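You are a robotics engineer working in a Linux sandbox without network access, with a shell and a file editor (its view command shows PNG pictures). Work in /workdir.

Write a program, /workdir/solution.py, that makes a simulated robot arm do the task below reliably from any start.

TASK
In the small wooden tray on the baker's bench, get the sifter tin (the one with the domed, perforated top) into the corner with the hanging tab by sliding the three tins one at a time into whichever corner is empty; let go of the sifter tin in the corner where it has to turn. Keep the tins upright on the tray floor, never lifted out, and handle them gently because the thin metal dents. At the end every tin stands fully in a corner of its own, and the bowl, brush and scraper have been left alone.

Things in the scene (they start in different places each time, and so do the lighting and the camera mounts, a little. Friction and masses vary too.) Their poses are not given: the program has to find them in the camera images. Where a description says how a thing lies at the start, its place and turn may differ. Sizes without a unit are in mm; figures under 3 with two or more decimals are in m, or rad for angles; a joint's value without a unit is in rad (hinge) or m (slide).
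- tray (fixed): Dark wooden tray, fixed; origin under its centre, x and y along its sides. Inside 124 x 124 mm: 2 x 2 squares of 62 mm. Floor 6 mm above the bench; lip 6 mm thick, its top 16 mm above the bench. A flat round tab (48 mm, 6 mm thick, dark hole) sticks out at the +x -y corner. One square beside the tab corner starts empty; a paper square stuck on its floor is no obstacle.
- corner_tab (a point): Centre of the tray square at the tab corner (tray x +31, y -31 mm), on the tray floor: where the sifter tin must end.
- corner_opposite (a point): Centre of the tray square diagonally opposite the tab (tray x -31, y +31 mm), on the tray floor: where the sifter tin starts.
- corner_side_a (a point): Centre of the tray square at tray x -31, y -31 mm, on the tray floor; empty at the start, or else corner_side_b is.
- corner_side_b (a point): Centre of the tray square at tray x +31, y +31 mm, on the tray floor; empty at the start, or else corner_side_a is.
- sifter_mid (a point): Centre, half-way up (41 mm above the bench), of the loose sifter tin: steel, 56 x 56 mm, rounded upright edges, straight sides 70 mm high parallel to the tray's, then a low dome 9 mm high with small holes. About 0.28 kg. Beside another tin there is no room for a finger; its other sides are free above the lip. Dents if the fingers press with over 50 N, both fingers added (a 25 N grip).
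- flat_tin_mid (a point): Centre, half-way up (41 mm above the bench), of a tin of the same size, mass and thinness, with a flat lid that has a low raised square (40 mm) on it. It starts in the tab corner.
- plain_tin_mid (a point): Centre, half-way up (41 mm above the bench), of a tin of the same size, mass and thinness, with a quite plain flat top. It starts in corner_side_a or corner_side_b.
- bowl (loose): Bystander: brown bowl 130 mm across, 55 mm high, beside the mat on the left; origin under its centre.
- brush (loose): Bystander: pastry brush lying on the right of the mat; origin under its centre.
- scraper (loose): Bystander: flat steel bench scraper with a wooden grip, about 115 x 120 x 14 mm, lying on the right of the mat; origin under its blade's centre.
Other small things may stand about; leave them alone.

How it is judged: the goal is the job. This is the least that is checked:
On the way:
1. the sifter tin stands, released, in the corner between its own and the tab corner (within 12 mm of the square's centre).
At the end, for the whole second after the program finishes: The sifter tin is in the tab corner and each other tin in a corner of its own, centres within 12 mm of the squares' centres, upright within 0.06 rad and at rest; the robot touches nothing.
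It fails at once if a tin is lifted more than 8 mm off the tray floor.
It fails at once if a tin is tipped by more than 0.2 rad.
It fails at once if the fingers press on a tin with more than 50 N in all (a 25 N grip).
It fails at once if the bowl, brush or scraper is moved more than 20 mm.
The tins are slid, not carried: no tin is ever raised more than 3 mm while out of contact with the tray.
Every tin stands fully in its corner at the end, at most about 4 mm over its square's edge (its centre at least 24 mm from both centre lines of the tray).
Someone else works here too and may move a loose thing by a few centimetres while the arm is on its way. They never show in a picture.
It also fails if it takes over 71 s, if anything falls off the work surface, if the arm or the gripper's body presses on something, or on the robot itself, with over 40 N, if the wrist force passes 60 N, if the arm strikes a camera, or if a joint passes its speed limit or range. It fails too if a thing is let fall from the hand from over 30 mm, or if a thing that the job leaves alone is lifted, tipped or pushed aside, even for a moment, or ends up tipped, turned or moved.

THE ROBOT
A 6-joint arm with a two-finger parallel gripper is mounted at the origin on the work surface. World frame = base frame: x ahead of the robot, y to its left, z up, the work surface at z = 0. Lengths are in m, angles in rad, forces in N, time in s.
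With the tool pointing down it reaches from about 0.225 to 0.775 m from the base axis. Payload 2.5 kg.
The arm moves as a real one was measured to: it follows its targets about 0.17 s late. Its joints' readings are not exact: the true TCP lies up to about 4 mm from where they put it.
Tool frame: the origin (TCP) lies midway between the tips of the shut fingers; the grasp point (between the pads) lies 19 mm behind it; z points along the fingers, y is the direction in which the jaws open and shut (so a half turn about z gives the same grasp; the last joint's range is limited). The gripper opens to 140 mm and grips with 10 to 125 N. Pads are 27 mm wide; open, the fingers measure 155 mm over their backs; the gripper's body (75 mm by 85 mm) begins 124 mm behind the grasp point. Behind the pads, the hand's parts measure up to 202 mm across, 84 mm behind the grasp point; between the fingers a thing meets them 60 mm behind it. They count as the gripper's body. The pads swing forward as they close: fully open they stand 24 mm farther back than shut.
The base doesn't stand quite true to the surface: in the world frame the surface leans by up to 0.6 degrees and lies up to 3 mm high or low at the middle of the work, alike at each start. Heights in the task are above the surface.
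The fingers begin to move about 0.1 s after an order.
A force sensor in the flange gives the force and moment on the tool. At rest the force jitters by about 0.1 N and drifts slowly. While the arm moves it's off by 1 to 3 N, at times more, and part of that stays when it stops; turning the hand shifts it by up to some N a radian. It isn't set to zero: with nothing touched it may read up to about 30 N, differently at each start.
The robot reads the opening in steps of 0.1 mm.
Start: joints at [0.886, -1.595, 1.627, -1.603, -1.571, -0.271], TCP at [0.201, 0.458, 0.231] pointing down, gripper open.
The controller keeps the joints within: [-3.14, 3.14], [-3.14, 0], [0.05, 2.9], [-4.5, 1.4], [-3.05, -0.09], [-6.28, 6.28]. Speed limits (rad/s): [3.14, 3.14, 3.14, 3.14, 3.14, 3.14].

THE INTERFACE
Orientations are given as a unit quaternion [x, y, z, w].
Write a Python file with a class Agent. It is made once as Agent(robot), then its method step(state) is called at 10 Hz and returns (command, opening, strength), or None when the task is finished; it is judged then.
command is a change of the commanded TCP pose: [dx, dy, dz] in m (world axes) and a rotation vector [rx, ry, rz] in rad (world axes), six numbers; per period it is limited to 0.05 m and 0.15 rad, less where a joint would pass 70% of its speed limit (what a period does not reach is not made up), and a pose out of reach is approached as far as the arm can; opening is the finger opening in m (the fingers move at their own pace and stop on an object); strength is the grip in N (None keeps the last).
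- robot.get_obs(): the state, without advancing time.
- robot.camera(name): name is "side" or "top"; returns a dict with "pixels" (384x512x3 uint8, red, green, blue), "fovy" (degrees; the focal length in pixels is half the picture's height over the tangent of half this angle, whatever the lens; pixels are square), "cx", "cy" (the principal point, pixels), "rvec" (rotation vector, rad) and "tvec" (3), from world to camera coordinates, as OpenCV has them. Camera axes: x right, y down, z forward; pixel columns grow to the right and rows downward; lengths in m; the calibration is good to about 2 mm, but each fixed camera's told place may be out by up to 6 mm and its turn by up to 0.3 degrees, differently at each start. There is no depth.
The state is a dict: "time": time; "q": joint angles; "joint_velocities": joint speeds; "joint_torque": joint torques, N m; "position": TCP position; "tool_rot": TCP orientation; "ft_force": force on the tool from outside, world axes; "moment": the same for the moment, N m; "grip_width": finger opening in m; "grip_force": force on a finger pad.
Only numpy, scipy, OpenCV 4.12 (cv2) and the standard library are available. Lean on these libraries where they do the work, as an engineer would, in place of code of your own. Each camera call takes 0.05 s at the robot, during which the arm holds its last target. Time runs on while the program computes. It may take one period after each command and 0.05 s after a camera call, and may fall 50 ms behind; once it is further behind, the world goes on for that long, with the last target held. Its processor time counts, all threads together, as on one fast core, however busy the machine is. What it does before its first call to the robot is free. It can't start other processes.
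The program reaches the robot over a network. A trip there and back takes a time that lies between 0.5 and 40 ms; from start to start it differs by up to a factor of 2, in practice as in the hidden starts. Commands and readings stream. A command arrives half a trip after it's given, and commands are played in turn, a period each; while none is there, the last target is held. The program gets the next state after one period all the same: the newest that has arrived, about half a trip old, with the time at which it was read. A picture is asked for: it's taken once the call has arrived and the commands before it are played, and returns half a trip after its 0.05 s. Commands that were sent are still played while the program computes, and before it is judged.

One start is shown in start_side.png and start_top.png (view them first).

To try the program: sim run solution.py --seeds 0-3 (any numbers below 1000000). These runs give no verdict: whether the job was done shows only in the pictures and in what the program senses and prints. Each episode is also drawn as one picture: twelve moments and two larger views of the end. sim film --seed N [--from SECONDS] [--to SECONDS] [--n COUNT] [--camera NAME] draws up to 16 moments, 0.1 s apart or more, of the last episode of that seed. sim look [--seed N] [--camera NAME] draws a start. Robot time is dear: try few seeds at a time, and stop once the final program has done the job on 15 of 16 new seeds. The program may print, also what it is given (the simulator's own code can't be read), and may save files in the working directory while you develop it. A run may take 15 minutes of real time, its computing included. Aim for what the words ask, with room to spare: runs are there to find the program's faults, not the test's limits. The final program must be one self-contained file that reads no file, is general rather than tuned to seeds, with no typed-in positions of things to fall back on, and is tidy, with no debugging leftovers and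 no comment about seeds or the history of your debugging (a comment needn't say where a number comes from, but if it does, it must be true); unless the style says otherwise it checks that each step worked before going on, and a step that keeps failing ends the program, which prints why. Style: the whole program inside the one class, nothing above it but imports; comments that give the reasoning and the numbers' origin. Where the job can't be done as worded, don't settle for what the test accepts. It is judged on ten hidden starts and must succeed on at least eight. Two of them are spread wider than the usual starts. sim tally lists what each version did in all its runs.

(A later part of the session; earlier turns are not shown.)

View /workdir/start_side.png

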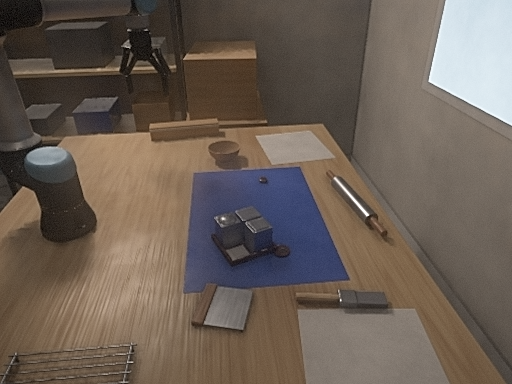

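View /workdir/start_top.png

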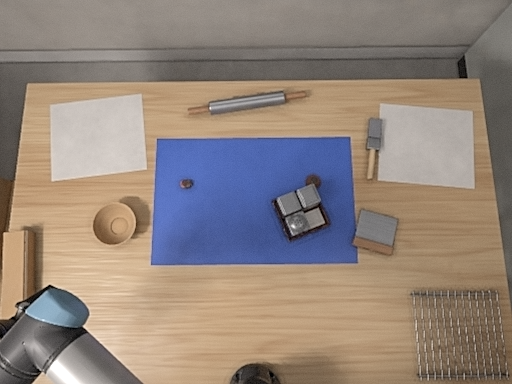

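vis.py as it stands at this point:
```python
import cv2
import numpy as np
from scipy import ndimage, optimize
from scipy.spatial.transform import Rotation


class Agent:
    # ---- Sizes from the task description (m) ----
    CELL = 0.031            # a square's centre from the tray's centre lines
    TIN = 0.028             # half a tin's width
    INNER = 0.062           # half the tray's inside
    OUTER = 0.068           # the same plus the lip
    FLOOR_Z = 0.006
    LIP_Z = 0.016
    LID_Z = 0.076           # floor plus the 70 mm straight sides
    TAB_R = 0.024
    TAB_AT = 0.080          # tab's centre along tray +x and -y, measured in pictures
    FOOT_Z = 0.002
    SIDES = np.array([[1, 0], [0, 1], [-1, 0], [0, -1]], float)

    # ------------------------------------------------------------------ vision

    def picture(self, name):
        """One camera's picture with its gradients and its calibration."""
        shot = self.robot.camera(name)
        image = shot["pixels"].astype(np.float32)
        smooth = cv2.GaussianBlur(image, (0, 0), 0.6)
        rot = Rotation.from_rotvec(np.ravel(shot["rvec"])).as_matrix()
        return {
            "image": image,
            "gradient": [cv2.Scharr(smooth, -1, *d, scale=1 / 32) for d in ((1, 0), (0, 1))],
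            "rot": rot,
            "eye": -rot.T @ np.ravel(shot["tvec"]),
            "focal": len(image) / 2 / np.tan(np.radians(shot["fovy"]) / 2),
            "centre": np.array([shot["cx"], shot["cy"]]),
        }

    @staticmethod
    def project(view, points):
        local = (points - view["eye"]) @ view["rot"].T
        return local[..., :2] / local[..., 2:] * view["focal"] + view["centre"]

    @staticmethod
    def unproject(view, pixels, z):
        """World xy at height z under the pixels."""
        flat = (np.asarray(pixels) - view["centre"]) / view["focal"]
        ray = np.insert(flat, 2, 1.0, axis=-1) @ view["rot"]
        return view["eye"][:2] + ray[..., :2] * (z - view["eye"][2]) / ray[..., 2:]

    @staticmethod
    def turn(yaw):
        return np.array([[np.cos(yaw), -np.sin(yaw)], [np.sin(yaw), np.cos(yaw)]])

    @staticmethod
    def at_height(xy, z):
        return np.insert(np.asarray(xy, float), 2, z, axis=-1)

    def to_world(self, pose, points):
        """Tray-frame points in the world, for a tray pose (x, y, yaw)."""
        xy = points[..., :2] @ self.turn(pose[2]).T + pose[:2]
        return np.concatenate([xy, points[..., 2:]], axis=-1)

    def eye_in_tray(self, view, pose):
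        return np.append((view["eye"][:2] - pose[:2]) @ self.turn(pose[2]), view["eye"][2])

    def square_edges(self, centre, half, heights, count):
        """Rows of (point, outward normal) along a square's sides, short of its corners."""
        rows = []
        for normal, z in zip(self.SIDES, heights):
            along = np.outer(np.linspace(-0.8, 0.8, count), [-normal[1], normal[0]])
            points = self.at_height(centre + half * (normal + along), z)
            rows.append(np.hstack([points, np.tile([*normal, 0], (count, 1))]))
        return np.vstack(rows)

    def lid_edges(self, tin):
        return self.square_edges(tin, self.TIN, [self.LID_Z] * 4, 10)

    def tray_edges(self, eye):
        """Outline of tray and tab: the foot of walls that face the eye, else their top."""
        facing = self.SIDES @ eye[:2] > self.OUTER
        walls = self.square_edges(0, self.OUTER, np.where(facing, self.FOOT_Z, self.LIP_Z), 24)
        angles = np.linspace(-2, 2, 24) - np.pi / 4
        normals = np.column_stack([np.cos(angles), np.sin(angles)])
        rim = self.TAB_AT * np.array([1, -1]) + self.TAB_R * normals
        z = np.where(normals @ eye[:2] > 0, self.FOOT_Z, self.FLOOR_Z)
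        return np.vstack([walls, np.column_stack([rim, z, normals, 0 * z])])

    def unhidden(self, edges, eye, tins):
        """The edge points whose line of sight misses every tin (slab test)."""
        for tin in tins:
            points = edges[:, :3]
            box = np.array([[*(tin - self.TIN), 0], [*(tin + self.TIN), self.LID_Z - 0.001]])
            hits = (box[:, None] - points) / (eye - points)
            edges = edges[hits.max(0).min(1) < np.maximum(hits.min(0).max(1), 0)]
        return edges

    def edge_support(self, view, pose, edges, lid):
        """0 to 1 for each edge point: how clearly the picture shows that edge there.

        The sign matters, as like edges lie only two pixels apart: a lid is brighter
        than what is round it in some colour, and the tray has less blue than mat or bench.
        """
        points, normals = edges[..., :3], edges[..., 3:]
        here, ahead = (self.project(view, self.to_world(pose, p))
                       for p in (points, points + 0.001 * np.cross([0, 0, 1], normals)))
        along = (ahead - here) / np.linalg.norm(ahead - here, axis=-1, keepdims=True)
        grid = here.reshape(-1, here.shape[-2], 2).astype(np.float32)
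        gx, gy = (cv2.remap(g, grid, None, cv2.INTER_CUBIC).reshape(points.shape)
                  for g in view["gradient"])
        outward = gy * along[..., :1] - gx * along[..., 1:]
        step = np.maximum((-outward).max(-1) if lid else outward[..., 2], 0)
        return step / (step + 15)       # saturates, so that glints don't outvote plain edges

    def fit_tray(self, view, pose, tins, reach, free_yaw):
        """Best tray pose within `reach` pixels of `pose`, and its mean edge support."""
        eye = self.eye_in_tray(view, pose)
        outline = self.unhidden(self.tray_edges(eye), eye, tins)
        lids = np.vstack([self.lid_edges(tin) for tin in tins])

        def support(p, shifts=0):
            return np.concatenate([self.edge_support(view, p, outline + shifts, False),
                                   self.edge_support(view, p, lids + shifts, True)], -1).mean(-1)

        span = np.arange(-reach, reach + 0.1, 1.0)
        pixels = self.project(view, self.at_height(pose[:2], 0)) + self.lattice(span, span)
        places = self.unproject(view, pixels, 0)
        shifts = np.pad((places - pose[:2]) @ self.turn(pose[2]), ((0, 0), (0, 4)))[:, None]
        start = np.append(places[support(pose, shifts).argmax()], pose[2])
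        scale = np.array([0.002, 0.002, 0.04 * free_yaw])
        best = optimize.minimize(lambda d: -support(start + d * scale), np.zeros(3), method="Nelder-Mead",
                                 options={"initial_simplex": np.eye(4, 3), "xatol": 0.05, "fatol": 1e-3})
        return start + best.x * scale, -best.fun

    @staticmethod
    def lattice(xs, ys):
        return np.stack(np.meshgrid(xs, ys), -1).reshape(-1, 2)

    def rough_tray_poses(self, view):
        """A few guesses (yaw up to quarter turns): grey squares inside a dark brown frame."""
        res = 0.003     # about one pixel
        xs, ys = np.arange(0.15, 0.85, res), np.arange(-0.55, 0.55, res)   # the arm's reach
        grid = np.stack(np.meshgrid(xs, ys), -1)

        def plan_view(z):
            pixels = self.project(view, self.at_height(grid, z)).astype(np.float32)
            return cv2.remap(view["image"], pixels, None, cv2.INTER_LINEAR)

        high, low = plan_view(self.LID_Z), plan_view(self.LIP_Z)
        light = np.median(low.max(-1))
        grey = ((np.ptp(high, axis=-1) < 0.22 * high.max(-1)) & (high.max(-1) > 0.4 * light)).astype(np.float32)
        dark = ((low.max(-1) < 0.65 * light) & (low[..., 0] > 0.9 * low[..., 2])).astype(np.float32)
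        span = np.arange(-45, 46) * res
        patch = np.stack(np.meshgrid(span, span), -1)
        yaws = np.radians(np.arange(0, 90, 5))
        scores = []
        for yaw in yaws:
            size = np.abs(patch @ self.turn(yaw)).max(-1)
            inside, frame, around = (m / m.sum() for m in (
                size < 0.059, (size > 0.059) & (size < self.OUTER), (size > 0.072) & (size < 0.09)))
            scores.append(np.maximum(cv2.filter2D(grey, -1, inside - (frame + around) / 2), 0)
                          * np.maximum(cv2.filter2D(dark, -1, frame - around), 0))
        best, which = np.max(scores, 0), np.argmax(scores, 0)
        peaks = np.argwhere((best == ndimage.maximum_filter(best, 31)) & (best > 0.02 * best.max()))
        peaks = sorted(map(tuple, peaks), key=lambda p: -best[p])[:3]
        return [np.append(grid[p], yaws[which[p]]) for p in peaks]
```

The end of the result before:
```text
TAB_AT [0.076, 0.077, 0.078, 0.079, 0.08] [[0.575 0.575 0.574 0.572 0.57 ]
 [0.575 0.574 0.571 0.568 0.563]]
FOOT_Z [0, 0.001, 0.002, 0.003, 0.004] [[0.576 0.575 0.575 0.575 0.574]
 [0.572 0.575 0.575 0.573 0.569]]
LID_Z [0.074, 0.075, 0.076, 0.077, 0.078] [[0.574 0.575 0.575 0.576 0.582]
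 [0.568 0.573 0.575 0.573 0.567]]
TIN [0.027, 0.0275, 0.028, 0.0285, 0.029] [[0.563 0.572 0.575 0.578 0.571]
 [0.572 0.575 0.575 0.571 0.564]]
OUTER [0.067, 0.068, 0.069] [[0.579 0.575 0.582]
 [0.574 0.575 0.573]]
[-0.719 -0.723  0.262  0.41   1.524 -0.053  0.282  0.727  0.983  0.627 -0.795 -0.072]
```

```bash
cd /workdir; sed -i 's/TAB_AT = 0.080/TAB_AT = 0.077/' vis.py; cat > ctl.py <<'E'

    def find_tins(self, views, expected):
        """Tray-frame centres of the three lids, ordered like `expected`, and the weakest support."""
        def support(places):
            edges = self.lid_edges(0) + np.pad(places, ((0, 0), (0, 4)))[:, None]
            return np.mean([self.edge_support(view, self.seen_at[name], edges, True).mean(-1)
                            for name, view in views.items()], axis=0)

        span, fine = np.arange(-36, 37, 2) / 1000, np.arange(-3, 4) / 2000
        places = self.lattice(span, span)
        places = places[np.abs(places).max(1) > 0.02]
        scores = support(places)
        found, weakest = [], 1
        for _ in expected:
            near = places[scores.argmax()] + self.lattice(fine, fine)
            near_scores = support(near)
            found.append(near[near_scores.argmax()])
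            weakest = min(weakest, near_scores.max())
            scores[np.abs(places - found[-1]).max(1) < 0.053] = 0
        found = np.array(found)
        order = optimize.linear_sum_assignment(((expected[:, None] - found) ** 2).sum(-1))[1]
        return found[order], weakest

    def find_tray(self):
        views = {name: self.picture(name) for name in ("top", "side")}
        trials = []
        for rough in self.rough_tray_poses(views["top"]):
            for quarter in range(4):
                for side in (1, -1):
                    tins = self.CELL * np.array([[-1, 1], [side, side], [1, -1]])
                    above, a = self.fit_tray(views["top"], rough + [0, 0, quarter * np.pi / 2], tins, 2, True)
                    beside, b = self.fit_tray(views["side"], above, tins, 7, False)
                    trials.append(((a + b) / 2, {"top": above, "side": beside}, tins))
            score, self.seen_at, self.homes = max(trials, key=lambda trial: trial[0])
            if score > 0.42:
                break
        if score < 0.35:
            return False
        self.tins, _ = self.find_tins(views, self.homes)
        for name, view in views.items():
            self.seen_at[name], _ = self.fit_tray(view, self.seen_at[name], self.tins, 0, True)
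        self.tins, _ = self.find_tins(views, self.homes)
        self.tray = self.seen_at["top"] + (self.seen_at["side"] - self.seen_at["top"]) * [0.5, 0.2, 0.35]
        return True

    # ------------------------------------------------------------------ motion
    HOVER_Z = 0.125
    GRASP_Z = 0.028
    GRIP = 12
    GAP = 0.1

    def __init__(self, robot):
        cv2.setNumThreads(1)
        self.robot = robot
        self.opening = self.GAP
        self.touched = [False, False]
        self.job = self.run()

    def step(self, state):
        self.state = state
        try:
            return next(self.job), self.opening, self.GRIP
        except StopIteration as end:
            print(end.value)
            return None

    def nudge(self, shift=(0, 0, 0), twist=0.0):
        self.target = self.target + shift
        self.heading += twist
        return np.array([*shift, 0, 0, twist])

    def wait(self, periods):
        for _ in range(periods):
            yield self.nudge()

    def glide(self, goal, speed, heading=None):
        shift = goal - self.target
        twist = 0 if heading is None else heading - self.heading
        seconds = np.pi / 2 * max(np.linalg.norm(shift) / speed, abs(twist) / 1.3)
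        phases = np.linspace(0, np.pi, max(int(np.ceil(seconds / 0.1)), 2) + 1)
        for share in -np.diff(np.cos(phases)) / 2:
            yield self.nudge(shift * share, twist * share)

    def spot(self, place, z):
        return self.to_world(self.tray, self.at_height(place, z))

    def jaw_heading(self, axis):
        heading = self.tray[2] + (axis - 1) * np.pi / 2
        return self.first_heading + (heading - self.first_heading + np.pi * 0.75) % np.pi - np.pi * 0.75

    def slide(self, tin, goal):
        start = self.tins[tin]
        axis = np.abs(goal - start).argmax()
        lane = np.eye(2)[axis] * np.sign(goal[axis])
        ahead = self.at_height(self.turn(self.tray[2]) @ lane, 0)
        across = np.cross([0, 0, 1], ahead)
        lead = 0.003 if self.touched[axis] else 0.006
        grasp = start + lane * lead
        self.opening = self.GAP
        self.ph='transit'
        yield from self.glide(self.spot(grasp, self.HOVER_Z), 0.42, self.jaw_heading(axis))
        yield from self.wait(3)
        self.hover()
        zero = self.state["ft_force"]
        self.ph='down'
        yield from self.glide(self.spot(grasp, self.GRASP_Z), 0.1)
        yield from self.wait(2)
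        self.ph='close'
        self.opening = 0.09
        yield from self.wait(1)
        zero = self.state["ft_force"]
        for _ in range(20):
            self.opening = max(self.opening - 0.006, 0.04)
            yield self.nudge()
            if self.state["grip_width"] < 0.06 and self.state["grip_force"] > 5 and self.opening <= 0.04:
                break
        yield from self.wait(3)
        self.ph='slide'
        yield from self.glide(self.spot(goal - lane * 0.009, self.GRASP_Z), 0.06)
        self.ph='creep'
        for _ in range(30):
            yield self.nudge(ahead * 0.0008)
            if (zero - self.state["ft_force"]) @ ahead > 6:
                break
        self.ph='hold'
        yield from self.wait(4)
        self.ph='back'
        yield from self.glide(self.target - ahead * 0.004, 0.03)
        yield from self.wait(3)
        self.ph='open'
        self.opening = 0.085
        yield from self.wait(6)
        self.ph='up'
        yield from self.glide(np.append(self.target[:2], self.HOVER_Z), 0.25)

    def run(self):
        self.target = np.array(self.state["position"])
        x_axis = Rotation.from_quat(self.state["tool_rot"]).apply([1, 0, 0])
        self.heading = self.first_heading = np.arctan2(x_axis[1], x_axis[0])
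        if not self.find_tray():
            return "no tray"
        print(self.tray, self.seen_at, self.tins.ravel()*1e3)
        for tin in (0, 1, 2, 0):
            goal = -self.homes.sum(0)
            yield from self.slide(tin, goal)
            axis = np.abs(goal - self.homes[tin]).argmax()
            self.homes[tin] = goal
            self.ph='park'
            yield from self.glide(np.array([0.6*self.tray[0]+0.13, 0.6*self.tray[1]+0.3, self.HOVER_Z]), 0.42, (self.heading+self.jaw_heading(1-axis))/2)
            yield from self.wait(2)
            views = {name: self.picture(name) for name in ("top", "side")}
            self.tins, w = self.find_tins(views, self.homes)
            print('look', self.tins.ravel()*1e3, w)
        return "done"
E
cat > dbg.py <<'E'

import pickle
np.set_printoptions(precision=3,suppress=True,linewidth=200)
Base=Agent
class Agent(Base):
    ph=''
    def __init__(s,robot):
        s.log=[];s.shots=[]
        class W:
            def camera(_,n):
                c=robot.camera(n);s.shots.append((n,s.state['time'],c));return c
            def get_obs(_):return robot.get_obs()
        Base.__init__(s,W())
    def hover(s):
        s.picture('top');t,w=s.find_tins({'side':s.picture('side')},s.tins);print('hover',(t-s.tins).ravel()*1e3,w)
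    def step(s,st):
        r=Base.step(s,st)
        s.log.append((s.ph,st,s.target.copy(),s.opening))
        if r is None:
            k='%08d'%int(abs([c for n,_,c in s.shots if n=='top'][0]['tvec'][0])*1e8%1e8);print(k)
            pickle.dump(dict(log=s.log,shots=s.shots,tray=s.tray,seen=s.seen_at),open('data/r%s.pkl'%k,'wb'))
        return r
E
cat vis.py ctl.py dbg.py > dev.py; sim run dev.py --seeds 0
cat > lg.py <<'E'
import pickle,sys,numpy as np
np.set_printoptions(precision=1,suppress=True,linewidth=200,floatmode='fixed',sign=' ')
d=pickle.load(open(f'data/r{sys.argv[1]}.pkl','rb'));T=d['tray'];c,s=np.cos(T[2]),np.sin(T[2]);R=np.array([[c,-s,0],[s,c,0],[0,0,1]]);o=np.array([*T[:2],0])
f0=None
for ph,st,tg,op in d['log']:
    if float(sys.argv[2])<=st['time']<=float(sys.argv[3]):
        if f0 is None:f0=st['ft_force'];m0=st['moment']
        print('%5.2f %-7s'%(st['time'],ph),(tg-o)@R*1e3,(st['position']-o)@R*1e3,'F',(st['ft_force']-f0)@R,'M',(st['moment']-m0)@R/.22,'%.0f %.1f %.1f'%(op*1e3,st['grip_width']*1e3,st['grip_force']))
E
python3 lg.py 00712735 2.5 25 | grep -v -e park -e transit
```

```text
seed 0: ran (49.26 s, 0.43 s of it while the program computed)
  peaks (forces smoothed over 0.04 s; joint_speed as a share of its limit): {'wrist_N': 21.02, 'joint_speed': 0.55}
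  printed:
    [ 0.535 -0.047  5.653] {'top': array([ 0.539, -0.047,  5.647]), 'side': array([ 0.532, -0.048,  5.665])} [-32.5  31.5 -32.5 -32.5  30.5 -30. ]
    hover [1.  2.  0.  0.  0.5 0.5] 0.6293482983341407
    look [ 29.   31.  -32.5 -31.5  30.5 -31. ] 0.5626992639602246
    hover [ 2.   0.5  0.   0.5  0.5 -2.5] 0.5992136101598042
    look [ 30.5  31.  -32.   32.   30.  -31. ] 0.5058604211461775
    hover [ 1.5 -1.   1.5 -0.5  0.5 -2.5] 0.5478864780725913
    look [ 30.5  30.  -32.   32.5 -33.  -29.5] 0.5730420287773039
    hover [ 1.5 -0.5  1.5  1.   0.  -1.5] 0.6587547555249877
    look [ 30.5 -32.  -30.5  33.  -33.5 -29.5] 0.6254868368405324
    done
    00712735
seed 0 drawn, picture: /workdir/pics/film_13_0.png
1 run
 3.03 down    [-26.5  31.5 124.1] [-26.8  31.6 125.0] F [ 1.6  1.8 -1.0] M [ 0.3  0.3 -0.1] 100 100.0 0.0
 3.24 down    [-26.5  31.5 121.3] [-26.5  31.5 124.9] F [ 1.3  2.1 -0.7] M [ 0.2  0.3  0.0] 100 100.0 0.0
 3.34 down    [-26.5  31.5 116.8] [-26.5  31.5 124.3] F [ 1.5  1.8 -0.4] M [ 0.2  0.3  0.1] 100 100.0 0.0
 3.44 down    [-26.5  31.5 110.8] [-26.4  31.5 122.3] F [ 1.1  1.5 -0.1] M [ 0.1  0.4 -0.0] 100 100.0 0.0
 3.54 down    [-26.5  31.5 103.4] [-26.5  31.5 118.7] F [ 1.1  1.7 -0.7] M [ 0.2  0.5  0.1] 100 100.0 0.0
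 3.64 down    [-26.5  31.5  95.1] [-26.4  31.5 113.7] F [ 1.6  0.9 -1.2] M [ 0.1  0.2  0.0] 100 100.0 0.0
 3.74 down    [-26.5  31.5  86.0] [-26.4  31.5 107.2] F [ 1.1  1.1 -0.4] M [ 0.1  0.4  0.0] 100 100.0 0.0
 3.84 down    [-26.5  31.5  76.5] [-26.4  31.5  99.5] F [ 1.5  1.3  0.0] M [ 0.1  0.3 -0.0] 100 100.0 0.0
 3.94 down    [-26.5  31.5  67.0] [-26.4  31.5  90.9] F [ 0.5  1.6 -1.0] M [ 0.2  0.3  0.0] 100 100.0 0.0
 4.04 down    [-26.5  31.5  57.9] [-26.4  31.5  81.7] F [ 1.2  1.8  0.2] M [ 0.2  0.4  0.0] 100 100.0 0.0
 4.14 down    [-26.5  31.5  49.6] [-26.4  31.5  72.4] F [ 1.8  0.8 -0.5] M [ 0.2  0.3 -0.1] 100 100.0 0.0
 4.24 down    [-26.5  31.5  42.2] [-26.4  31.5  63.2] F [ 2.1  1.1  0.5] M [ 0.1  0.2 -0.0] 100 100.0 0.0
 4.34 down    [-26.5  31.5  36.2] [-26.4  31.5  54.6] F [ 1.0  0.8 -1.2] M [ 0.1  0.3  0.0] 100 100.0 0.0
 4.44 down    [-26.5  31.5  31.7] [-26.5  31.5  46.8] F [ 1.9  1.5 -0.5] M [ 0.2  0.3 -0.1] 100 100.0 0.0
 4.54 down    [-26.5  31.5  28.9] [-26.5  31.5  40.1] F [ 1.3  1.9 -0.3] M [ 0.2  0.3 -0.0] 100 100.0 0.0
 4.64 down    [-26.5  31.5  28.0] [-26.5  31.5  34.8] F [ 1.7  1.3 -0.6] M [ 0.1  0.4 -0.0] 100 100.0 0.0
 4.74 down    [-26.5  31.5  28.0] [-26.5  31.5  31.1] F [ 1.4  1.2 -0.4] M [ 0.2  0.3  0.1] 100 100.0 0.0
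 4.84 down    [-26.5  31.5  28.0] [-26.6  31.5  29.1] F [ 1.3  1.6 -0.3] M [ 0.1  0.3  0.1] 100 100.0 0.0
 4.94 close   [-26.5  31.5  28.0] [-26.5  31.5  28.3] F [ 1.4  1.6 -0.4] M [ 0.1  0.4 -0.1] 90 100.0 0.0
 5.04 close   [-26.5  31.5  28.0] [-26.5  31.5  28.1] F [ 1.3  0.8 -0.6] M [ 0.2  0.4  0.0] 84 100.0 0.0
 5.14 close   [-26.5  31.5  28.0] [-26.5  31.5  28.0] F [ 1.2  1.3 -0.7] M [ 0.1  0.3  0.1] 78 90.1 0.0
 5.24 close   [-26.5  31.5  28.0] [-26.5  31.5  28.0] F [ 1.1  1.1 -0.5] M [ 0.1  0.3  0.0] 72 84.0 0.0
 5.34 close   [-26.5  31.5  28.0] [-26.5  31.5  28.0] F [ 1.4  1.1 -0.3] M [ 0.1  0.3  0.1] 66 78.0 0.0
 5.44 close   [-26.5  31.5  28.0] [-26.5  31.5  28.0] F [ 0.9  1.0 -0.0] M [ 0.1  0.3  0.1] 60 72.0 0.0
 5.54 close   [-26.5  31.5  28.0] [-26.5  31.5  28.0] F [ 1.6  1.1 -0.8] M [ 0.1  0.4  0.1] 54 66.0 0.0
 5.64 close   [-26.5  31.5  28.0] [-26.5  31.5  28.0] F [ 0.9  1.5 -0.4] M [ 0.2  0.9  0.1] 48 60.1 0.2
 5.74 close   [-26.5  31.5  28.0] [-26.5  31.5  28.1] F [ 1.4  1.3  1.0] M [-0.0  1.1  0.1] 42 55.8 13.3
 5.84 close   [-26.5  31.5  28.0] [-26.5  31.5  28.1] F [ 1.7  1.1  0.8] M [ 0.0  1.2 -0.0] 40 55.8 13.3
 5.94 close   [-26.5  31.5  28.0] [-26.5  31.5  28.1] F [ 1.2  1.0  0.4] M [-0.0  1.1  0.0] 40 55.8 13.3
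 6.04 close   [-26.5  31.5  28.0] [-26.5  31.5  28.1] F [ 1.4  1.0  0.7] M [ 0.1  1.1 -0.0] 40 55.8 13.3
 6.14 close   [-26.5  31.5  28.0] [-26.5  31.5  28.1] F [ 1.3  1.0  0.8] M [ 0.0  1.2  0.1] 40 55.8 13.3
 6.24 slide   [-25.8  31.5  28.0] [-26.5  31.5  28.1] F [ 0.7  1.4  0.5] M [ 0.0  1.1  0.1] 40 55.8 13.3
 6.34 slide   [-23.7  31.5  28.0] [-26.5  31.5  28.1] F [ 0.6  1.0  1.4] M [-0.2  2.6  0.0] 40 55.8 13.3
 6.44 slide   [-20.4  31.4  28.0] [-26.0  31.5  28.1] F [-0.2  1.2  1.3] M [ 0.1  3.0  0.0] 40 55.8 13.3
 6.54 slide   [-16.0  31.4  28.0] [-24.6  31.5  28.1] F [-0.3  1.0  1.5] M [ 0.0  3.0  0.0] 40 55.8 13.3
 6.64 slide   [-10.8  31.3  28.0] [-22.0  31.5  28.1] F [-0.1  1.5  1.5] M [ 0.2  2.9  0.0] 40 55.8 13.3
 6.74 slide   [-5.2 31.3 28.0] [-18.2  31.5  28.1] F [-0.8  1.6  1.2] M [ 0.1  3.0 -0.0] 40 55.8 13.3
 6.84 slide   [  0.7  31.2  28.0] [-13.6  31.4  28.1] F [-0.4  1.5  0.8] M [ 0.1  3.0  0.0] 40 55.8 13.3
 6.94 slide   [  6.3  31.2  28.0] [-8.3 31.4 28.0] F [-0.3  1.5  0.7] M [ 0.1  2.4 -0.0] 40 55.8 13.3
 7.04 slide   [ 11.5  31.1  28.0] [-2.7 31.3 28.0] F [ 0.1  1.3  0.6] M [ 0.1  2.4  0.0] 40 55.8 13.3
 7.14 slide   [ 15.9  31.1  28.0] [  2.9  31.2  28.0] F [-0.4  1.9  1.5] M [ 0.2  2.5  0.0] 40 55.8 13.3
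 7.24 slide   [ 19.2  31.0  28.0] [  8.3  31.2  28.1] F [ 0.3  2.5  0.7] M [ 0.3  2.8 -0.0] 40 55.8 13.3
 7.34 slide   [ 21.3  31.0  28.0] [ 13.0  31.2  28.1] F [ 0.6  1.2  1.7] M [ 0.1  3.0 -0.0] 40 55.8 13.3
 7.44 slide   [ 22.0  31.0  28.0] [ 16.9  31.1  28.1] F [-0.2  1.4  1.6] M [ 0.1  2.9  0.0] 40 55.8 13.3
 7.54 creep   [ 22.8  31.0  28.0] [ 19.6  31.1  28.1] F [-0.2  2.8  2.3] M [ 0.2  3.0  0.0] 40 55.8 13.3
 7.64 creep   [ 23.6  31.0  28.0] [ 21.1  31.1  28.1] F [-0.0  2.4  2.1] M [ 0.2  3.1 -0.0] 40 55.8 13.3
 7.74 creep   [ 24.4  31.0  28.0] [ 22.2  31.1  28.1] F [-0.4  2.4  2.1] M [ 0.3  3.2 -0.0] 40 55.8 13.3
 7.84 creep   [ 25.2  31.0  28.0] [ 23.0  31.1  28.1] F [ 0.0  2.3  2.2] M [ 0.3  3.1  0.0] 40 55.8 13.4
 7.94 creep   [ 26.0  31.0  28.0] [ 23.9  31.1  28.1] F [-0.3  2.3  2.2] M [ 0.2  3.1 -0.1] 40 55.8 13.4
 8.04 creep   [ 26.8  31.0  28.0] [ 24.7  31.1  28.1] F [-0.5  2.2  2.2] M [ 0.2  3.1 -0.0] 40 55.8 13.4
 8.14 creep   [ 27.6  31.0  28.0] [ 25.5  31.1  28.1] F [-0.3  2.0  2.7] M [ 0.3  3.1  0.0] 40 55.8 13.4
 8.24 creep   [ 28.4  31.0  28.0] [ 26.3  31.1  28.1] F [-0.4  1.7  2.8] M [ 0.2  3.1  0.0] 40 55.8 13.4
 8.34 creep   [ 29.2  31.0  28.0] [ 27.1  31.1  28.1] F [-0.6  1.4  3.3] M [ 0.1  3.1 -0.0] 40 55.8 13.4
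 8.44 creep   [ 30.0  31.0  28.0] [ 27.9  31.1  28.1] F [-0.9  1.2  2.6] M [ 0.1  3.2 -0.0] 40 55.8 13.4
 8.54 hold    [ 30.0  31.0  28.0] [ 28.5  31.1  28.1] F [-5.4  0.8  7.2] M [-1.3 10.1  0.3] 40 55.8 14.0
 8.64 hold    [ 30.0  31.0  28.0] [ 28.7  31.1  28.1] F [-11.3  -1.1  11.9] M [-3.3 18.7  0.6] 40 55.8 14.5
 8.74 hold    [ 30.0  31.0  28.0] [ 28.8  31.1  28.2] F [-13.2  -1.6  13.7] M [-4.0 21.7  0.6] 40 55.8 14.7
 8.84 hold    [ 30.0  31.0  28.0] [ 28.8  31.1  28.2] F [-13.7  -1.5  14.0] M [-4.3 22.6  0.7] 40 55.8 14.7
 8.94 back    [ 29.0  31.0  28.0] [ 28.8  31.1  28.2] F [-13.6  -1.5  13.9] M [-4.2 23.0  0.6] 40 55.8 14.7
 9.04 back    [ 27.0  31.0  28.0] [ 28.7  31.1  28.2] F [-12.6  -1.2  12.7] M [-3.8 20.9  0.6] 40 55.8 14.5
 9.14 back    [ 26.0  31.0  28.0] [ 28.5  31.2  28.2] F [-5.6  0.9  5.8] M [-1.1  9.9  0.7] 40 55.8 13.9
 9.24 back    [ 26.0  31.0  28.0] [ 28.0  31.1  28.1] F [ 1.9  1.4  0.3] M [ 0.3 -0.6  0.1] 40 55.8 13.3
 9.34 back    [ 26.0  31.0  28.0] [ 27.0  31.0  28.1] F [ 2.4  2.0  0.5] M [ 0.3 -0.7  0.0] 40 55.8 13.3
 9.44 back    [ 26.0  31.0  28.0] [ 26.4  31.0  28.2] F [ 2.1  1.5  0.9] M [ 0.3 -0.7  0.1] 40 55.8 13.3
 9.54 open    [ 26.0  31.0  28.0] [ 26.3  31.0  28.1] F [ 2.6  1.7  0.1] M [ 0.2 -0.9  0.0] 85 55.8 13.3
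 9.64 open    [ 26.0  31.0  28.0] [ 26.2  31.0  28.1] F [ 3.0  1.6  0.2] M [ 0.2 -0.9 -0.0] 85 55.8 13.3
 9.74 open    [ 26.0  31.0  28.0] [ 26.0  31.0  28.0] F [ 1.2  0.9 -0.4] M [ 0.1  0.3 -0.0] 85 78.1 0.0
 9.84 open    [ 26.0  31.0  28.0] [ 26.0  31.0  28.0] F [ 2.0  1.0 -0.4] M [ 0.1  0.4  0.1] 85 85.0 0.0
 9.94 open    [ 26.0  31.0  28.0] [ 26.0  31.0  28.0] F [ 1.9  1.4 -0.7] M [ 0.1  0.2 -0.0] 85 85.0 0.0
10.04 open    [ 26.0  31.0  28.0] [ 26.0  31.0  28.0] F [ 1.6  1.0 -0.3] M [ 0.1  0.3  0.0] 85 85.0 0.0
10.14 up      [ 26.0  31.0  32.8] [ 26.0  31.0  28.0] F [ 1.5  1.1 -0.4] M [ 0.2  0.3  0.0] 85 85.0 0.0
10.24 up      [ 26.0  31.0  46.3] [ 25.9  31.0  28.3] F [ 1.6  1.3 -0.6] M [ 0.2  0.3  0.0] 85 85.0 0.0
10.34 up      [ 26.0  31.0  65.7] [ 25.8  30.9  31.6] F [ 1.6  1.1 -2.1] M [ 0.2  0.2  0.0] 85 85.0 0.0
10.44 up      [ 26.0  31.0  87.3] [ 25.8  30.9  41.0] F [ 0.4  2.2 -2.0] M [ 0.2  0.3 -0.0] 85 85.0 0.0
10.54 up      [  26.0   31.0  106.7] [ 26.1  31.0  56.4] F [ 2.4  1.7 -1.2] M [ 0.2  0.3 -0.0] 85 85.0 0.0
10.64 up      [  26.0   31.0  120.2] [ 26.3  31.1  75.6] F [ 3.1  0.3 -1.2] M [ 0.2  0.2 -0.0] 85 85.0 0.0
10.74 up      [  26.0   31.0  125.0] [ 26.5  31.2  94.9] F [ 2.1  1.3 -0.3] M [ 0.2  0.3 -0.1] 85 85.0 0.0
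14.04 down    [-32.5 -25.5 124.1] [-32.9 -25.1 125.0] F [ 6.9 -1.9 -0.6] M [-0.7 -0.1  0.1] 100 100.0 0.0
14.24 down    [-32.5 -25.5 121.3] [-32.5 -25.5 124.9] F [ 7.1 -2.0 -0.2] M [-0.7 -0.0  0.1] 100 100.0 0.0
14.34 down    [-32.5 -25.5 116.8] [-32.5 -25.5 124.3] F [ 7.2 -2.5 -0.3] M [-0.7 -0.0  0.1] 100 100.0 0.0
14.44 down    [-32.5 -25.5 110.8] [-32.4 -25.5 122.3] F [ 7.9 -2.4 -0.5] M [-0.7 -0.2  0.1] 100 100.0 0.0
14.54 down    [-32.5 -25.5 103.4] [-32.5 -25.5 118.7] F [ 7.8 -3.0 -0.2] M [-0.8 -0.2  0.1] 100 100.0 0.0
14.64 down    [-32.5 -25.5  95.1] [-32.4 -25.5 113.7] F [ 8.3 -3.0 -0.8] M [-0.8 -0.2  0.0] 100 100.0 0.0
14.74 down    [-32.5 -25.5  86.0] [-32.4 -25.5 107.2] F [ 8.0 -2.9 -0.5] M [-0.8 -0.3  0.1] 100 100.0 0.0
14.84 down    [-32.5 -25.5  76.5] [-32.4 -25.5  99.4] F [ 7.5 -2.8 -0.5] M [-0.7 -0.2  0.1] 100 100.0 0.0
14.94 down    [-32.5 -25.5  67.0] [-32.4 -25.5  90.9] F [ 7.8 -3.1 -0.3] M [-0.7 -0.1  0.1] 100 100.0 0.0
15.04 down    [-32.5 -25.5  57.9] [-32.4 -25.5  81.7] F [ 7.3 -3.3 -0.2] M [-0.8 -0.2  0.1] 100 100.0 0.0
15.14 down    [-32.5 -25.5  49.6] [-32.4 -25.5  72.4] F [ 6.7 -3.0 -0.5] M [-0.8 -0.2  0.1] 100 100.0 0.0
15.24 down    [-32.5 -25.5  42.2] [-32.4 -25.5  63.2] F [ 8.2 -1.7 -0.6] M [-0.8 -0.2 -0.0] 100 100.0 0.0
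15.34 down    [-32.5 -25.5  36.2] [-32.4 -25.5  54.6] F [ 7.5 -2.9 -1.2] M [-0.8 -0.2  0.0] 100 100.0 0.0
15.44 down    [-32.5 -25.5  31.7] [-32.5 -25.5  46.7] F [ 7.9 -2.7 -0.3] M [-0.8 -0.2  0.0] 100 100.0 0.0
15.54 down    [-32.5 -25.5  28.9] [-32.5 -25.5  40.1] F [ 8.1 -3.2 -0.5] M [-0.8 -0.2  0.0] 100 100.0 0.0
15.64 down    [-32.5 -25.5  28.0] [-32.5 -25.5  34.8] F [ 9.1 -1.8 -0.9] M [-0.7 -0.2  0.0] 100 100.0 0.0
15.74 down    [-32.5 -25.5  28.0] [-32.5 -25.5  31.1] F [ 8.6 -1.8 -0.2] M [-0.7 -0.3  0.1] 100 100.0 0.0
15.84 down    [-32.5 -25.5  28.0] [-32.6 -25.5  29.1] F [ 7.5 -2.3 -0.8] M [-0.7 -0.1  0.0] 100 100.0 0.0
15.94 close   [-32.5 -25.5  28.0] [-32.5 -25.5  28.3] F [ 7.2 -2.0 -0.5] M [-0.7 -0.1  0.1] 90 100.0 0.0
16.04 close   [-32.5 -25.5  28.0] [-32.5 -25.5  28.1] F [ 7.6 -2.5 -0.3] M [-0.7 -0.1  0.1] 84 100.0 0.0
16.14 close   [-32.5 -25.5  28.0] [-32.5 -25.5  28.0] F [ 7.4 -2.0 -0.3] M [-0.7 -0.0  0.1] 78 90.1 0.0
16.24 close   [-32.5 -25.5  28.0] [-32.5 -25.5  28.0] F [ 7.2 -2.5 -0.2] M [-0.6 -0.0  0.0] 72 84.0 0.0
16.34 close   [-32.5 -25.5  28.0] [-32.5 -25.5  28.0] F [ 7.5 -2.3 -0.6] M [-0.7 -0.1  0.1] 66 78.0 0.0
16.44 close   [-32.5 -25.5  28.0] [-32.5 -25.5  28.0] F [ 7.2 -2.6 -0.5] M [-0.7 -0.1  0.1] 60 72.0 0.0
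16.54 close   [-32.5 -25.5  28.0] [-32.5 -25.5  28.0] F [ 7.4 -2.3 -0.5] M [-0.6 -0.1  0.1] 54 66.0 0.0
16.64 close   [-32.5 -25.5  28.0] [-32.5 -25.5  28.0] F [ 7.1 -2.0 -0.3] M [-0.7 -0.1  0.1] 48 60.1 0.0
16.74 close   [-32.5 -25.5  28.0] [-32.4 -25.5  28.1] F [ 7.5 -2.5  1.0] M [-1.4  0.0  0.0] 42 55.8 13.2
16.84 close   [-32.5 -25.5  28.0] [-32.4 -25.5  28.1] F [ 7.5 -2.1  0.7] M [-1.3 -0.0  0.1] 40 55.8 13.2
16.94 close   [-32.5 -25.5  28.0] [-32.4 -25.5  28.1] F [ 7.0 -2.6  0.9] M [-1.3  0.0 -0.0] 40 55.8 13.2
17.04 close   [-32.5 -25.5  28.0] [-32.4 -25.5  28.1] F [ 7.1 -2.8  1.1] M [-1.4 -0.0  0.0] 40 55.8 13.2
17.14 close   [-32.5 -25.5  28.0] [-32.4 -25.5  28.1] F [ 7.2 -2.1  0.9] M [-1.3  0.1  0.0] 40 55.8 13.2
17.24 slide   [-32.5 -24.8  28.0] [-32.4 -25.5  28.1] F [ 7.4 -2.1  1.0] M [-1.3  0.0  0.1] 40 55.8 13.2
17.34 slide   [-32.4 -22.8  28.0] [-32.4 -25.4  28.1] F [ 7.2 -2.8  1.2] M [-2.2  0.3  0.1] 40 55.8 13.2
17.44 slide   [-32.3 -19.5  28.0] [-32.4 -25.1  28.1] F [ 7.5 -4.0  0.7] M [-2.8 -0.0  0.0] 40 55.8 13.2
17.54 slide   [-32.2 -15.2  28.0] [-32.3 -23.6  28.1] F [ 7.7 -4.1  0.4] M [-2.9 -0.0  0.0] 40 55.8 13.2
17.64 slide   [-32.0 -10.2  28.0] [-32.2 -21.1  28.1] F [ 7.9 -3.9 -0.6] M [-2.7 -0.2 -0.0] 40 55.8 13.2
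17.74 slide   [-31.8  -4.6  28.0] [-32.2 -17.4  28.1] F [ 6.7 -4.3  0.1] M [-2.5 -0.1  0.0] 40 55.8 13.2
17.84 slide   [-31.7   1.1  28.0] [-32.1 -12.9  28.0] F [ 7.3 -3.0 -0.5] M [-2.2 -0.1  0.1] 40 55.8 13.1
17.94 slide   [-31.5   6.7  28.0] [-31.9  -7.7  28.0] F [ 8.0 -3.2 -0.5] M [-1.9 -0.2  0.0] 40 55.8 13.1
18.04 slide   [-31.3  11.7  28.0] [-31.8  -2.2  28.0] F [ 8.4 -2.8 -1.0] M [-1.5 -0.3  0.0] 40 55.8 13.1
18.14 slide   [-31.2  16.0  28.0] [-31.6   3.3  27.9] F [ 7.7 -3.5 -1.6] M [-1.3 -0.3  0.1] 40 55.8 13.0
18.24 slide   [-31.1  19.3  28.0] [-31.5   8.6  27.9] F [ 7.5 -4.4 -2.9] M [-1.3 -0.2  0.1] 40 55.8 13.0
18.34 slide   [-31.0  21.3  28.0] [-31.4  13.2  27.9] F [ 8.5 -3.8 -2.5] M [-1.2 -0.3  0.0] 40 55.8 13.0
18.44 slide   [-31.0  22.0  28.0] [-31.3  17.0  27.8] F [ 7.9 -3.1 -2.2] M [-0.9 -0.3  0.0] 40 55.8 13.0
18.54 creep   [-31.0  22.8  28.0] [-31.2  19.6  27.8] F [ 8.0 -2.7 -1.8] M [-0.9 -0.3  0.0] 40 55.8 13.0
18.64 creep   [-31.0  23.6  28.0] [-31.2  21.1  27.8] F [ 7.4 -3.3 -2.3] M [-1.0 -0.2  0.0] 40 55.8 13.0
18.74 creep   [-31.0  24.4  28.0] [-31.2  22.2  27.8] F [ 7.6 -3.4 -2.6] M [-1.1 -0.1  0.1] 40 55.8 13.0
18.84 creep   [-31.0  25.2  28.0] [-31.2  23.0  27.8] F [ 7.4 -3.2 -3.4] M [-1.0 -0.0  0.0] 40 55.8 13.0
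18.94 creep   [-31.0  26.0  28.0] [-31.2  23.9  27.8] F [ 8.7 -3.2 -2.8] M [-1.1 -0.3  0.0] 40 55.8 13.0
19.04 creep   [-31.0  26.8  28.0] [-31.2  24.7  27.8] F [ 8.4 -3.4 -3.2] M [-1.0 -0.4  0.0] 40 55.8 13.0
19.14 creep   [-31.0  27.6  28.0] [-31.2  25.5  27.8] F [ 8.2 -3.3 -3.2] M [-0.9 -0.3  0.1] 40 55.8 13.0
19.24 creep   [-31.0  28.4  28.0] [-31.2  26.3  27.8] F [ 7.5 -2.8 -2.9] M [-0.9 -0.2  0.1] 40 55.8 13.0
19.34 creep   [-31.0  29.2  28.0] [-31.2  27.1  27.8] F [ 7.7 -3.1 -3.7] M [-0.9 -0.2  0.1] 40 55.8 13.0
19.44 creep   [-31.0  30.0  28.0] [-31.2  27.9  27.8] F [ 7.7 -2.9 -3.6] M [-0.9 -0.2  0.0] 40 55.8 13.0
19.54 creep   [-31.0  30.8  28.0] [-31.2  28.7  27.8] F [ 8.2 -2.9 -3.0] M [-0.8 -0.1  0.1] 40 55.8 13.0
19.64 creep   [-31.0  31.6  28.0] [-31.2  29.5  27.8] F [ 7.5 -2.1 -2.8] M [-0.8 -0.2  0.1] 40 55.8 13.0
19.74 creep   [-31.0  32.4  28.0] [-31.2  30.3  27.8] F [ 7.7 -2.9 -2.7] M [-0.8 -0.2  0.1] 40 55.8 13.0
19.84 creep   [-31.0  33.2  28.0] [-31.2  31.1  27.8] F [ 7.9 -2.5 -3.2] M [-0.8 -0.2  0.0] 40 55.8 13.0
19.94 creep   [-31.0  34.0  28.0] [-31.2  31.9  27.8] F [ 7.8 -2.7 -3.0] M [-0.8 -0.2  0.0] 40 55.8 13.0
20.04 creep   [-31.0  34.8  28.0] [-31.2  32.7  27.8] F [ 7.5 -2.7 -2.5] M [-0.7 -0.1  0.1] 40 55.8 13.0
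20.14 creep   [-31.0  35.6  28.0] [-31.2  33.5  27.8] F [ 7.8 -2.9 -2.8] M [-0.7 -0.1  0.1] 40 55.8 13.0
20.24 creep   [-31.0  36.4  28.0] [-31.1  33.8  27.8] F [ 6.6 -8.3  0.4] M [-9.7  1.4  0.8] 40 55.8 13.2
20.34 hold    [-31.0  36.4  28.0] [-31.1  34.0  27.8] F [  5.8 -13.6   3.7] M [-17.7   3.5   1.3] 40 55.8 13.5
20.44 hold    [-31.0  36.4  28.0] [-31.0  34.2  27.8] F [  4.9 -17.2   6.0] M [-24.1   4.8   1.6] 40 55.8 13.9
20.54 hold    [-31.0  36.4  28.0] [-31.0  34.3  27.9] F [  4.8 -19.1   6.9] M [-26.3   5.1   1.8] 40 55.8 14.0
20.64 hold    [-31.0  36.4  28.0] [-31.0  34.3  27.9] F [  5.2 -19.7   6.9] M [-26.9   5.1   1.8] 40 55.8 14.1
20.74 back    [-31.0  35.4  28.0] [-31.0  34.3  27.9] F [  4.5 -19.7   6.7] M [-27.3   5.3   1.9] 40 55.8 14.1
20.84 back    [-31.0  33.4  28.0] [-30.9  34.2  27.9] F [  5.4 -18.8   6.1] M [-25.9   4.6   1.8] 40 55.8 14.0
20.94 back    [-31.0  32.4  28.0] [-31.0  34.0  27.8] F [  6.7 -13.7   1.8] M [-17.8   2.2   1.5] 40 55.8 13.6
21.04 back    [-31.0  32.4  28.0] [-31.0  33.6  27.8] F [ 8.5 -5.0 -3.3] M [-4.2 -1.1  0.2] 40 55.8 12.9
21.14 back    [-31.0  32.4  28.0] [-31.2  33.1  27.8] F [ 7.8 -2.6 -2.8] M [-0.8 -0.2  0.0] 40 55.8 13.1
21.24 back    [-31.0  32.4  28.0] [-31.2  32.6  27.8] F [ 8.0 -2.7 -2.8] M [-0.8 -0.3  0.1] 40 55.8 13.1
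21.34 open    [-31.0  32.4  28.0] [-31.2  32.4  27.8] F [ 7.9 -2.5 -2.8] M [-0.7 -0.1  0.1] 85 55.8 13.1
21.44 open    [-31.0  32.4  28.0] [-31.2  32.3  27.8] F [ 7.6 -2.3 -2.4] M [-0.7 -0.2  0.1] 85 55.8 13.1
21.54 open    [-31.0  32.4  28.0] [-31.0  32.4  28.0] F [ 7.7 -2.4 -0.2] M [-0.7 -0.2  0.1] 85 78.1 0.0
21.64 open    [-31.0  32.4  28.0] [-31.0  32.4  28.0] F [ 7.7 -2.2 -0.7] M [-0.8 -0.1  0.0] 85 85.0 0.0
21.74 open    [-31.0  32.4  28.0] [-31.0  32.4  28.0] F [ 7.8 -2.6 -0.5] M [-0.7 -0.2  0.0] 85 85.0 0.0
21.84 open    [-31.0  32.4  28.0] [-31.0  32.4  28.0] F [ 7.9 -2.1 -0.5] M [-0.7 -0.2  0.1] 85 85.0 0.0
21.94 up      [-31.0  32.4  32.8] [-31.0  32.4  28.0] F [ 7.7 -2.2 -0.6] M [-0.7 -0.1  0.1] 85 85.0 0.0
22.04 up      [-31.0  32.4  46.3] [-31.1  32.4  28.4] F [ 7.7 -2.2 -0.9] M [-0.7 -0.2  0.1] 85 85.0 0.0
22.14 up      [-31.0  32.4  65.7] [-31.2  32.3  31.7] F [ 8.3 -2.0 -2.0] M [-0.8 -0.1  0.0] 85 85.0 0.0
22.24 up      [-31.0  32.4  87.3] [-31.2  32.3  41.0] F [ 7.1 -2.9 -1.5] M [-0.8 -0.0  0.1] 85 85.0 0.0
22.34 up      [-31.0  32.4 106.7] [-30.9  32.4  56.4] F [ 7.7 -2.0 -1.8] M [-0.8 -0.1  0.1] 85 85.0 0.0
22.44 up      [-31.0  32.4 120.2] [-30.6  32.5  75.6] F [ 7.5 -2.4 -1.2] M [-0.7 -0.2  0.0] 85 85.0 0.0
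22.54 up      [-31.0  32.4 125.0] [-30.5  32.6  94.9] F [ 8.0 -2.6 -1.0] M [-0.9 -0.3  0.0] 85 85.0 0.0
```

View /workdir/pics/film_13_0.png

```bash
cd /workdir; cat > sh.py <<'E'
import pickle,sys,numpy as np,cv2
from vis import Agent
d=pickle.load(open(f'data/r{sys.argv[1]}.pkl','rb'));a=Agent();o=[]
for n,t,c in d['shots']:
    a.robot=type('R',(),{'camera':lambda s,n:c})();v=a.picture(n);q=a.project(v,np.array([*d['tray'][:2],.05])).astype(int)-55
    im=cv2.resize(c['pixels'][q[1]:q[1]+110,q[0]:q[0]+110,::-1],None,fx=3,fy=3,interpolation=cv2.INTER_CUBIC);cv2.putText(im,'%.1f'%t,(5,20),0,.6,(0,255,0));o.append(im)
while len(o)%6:o.append(o[0]*0)
cv2.imwrite('shots.png',np.vstack([np.hstack(o[i:i+6]) for i in range(0,len(o),6)]))
E
python3 sh.py 00712735
```

View /workdir/shots.png

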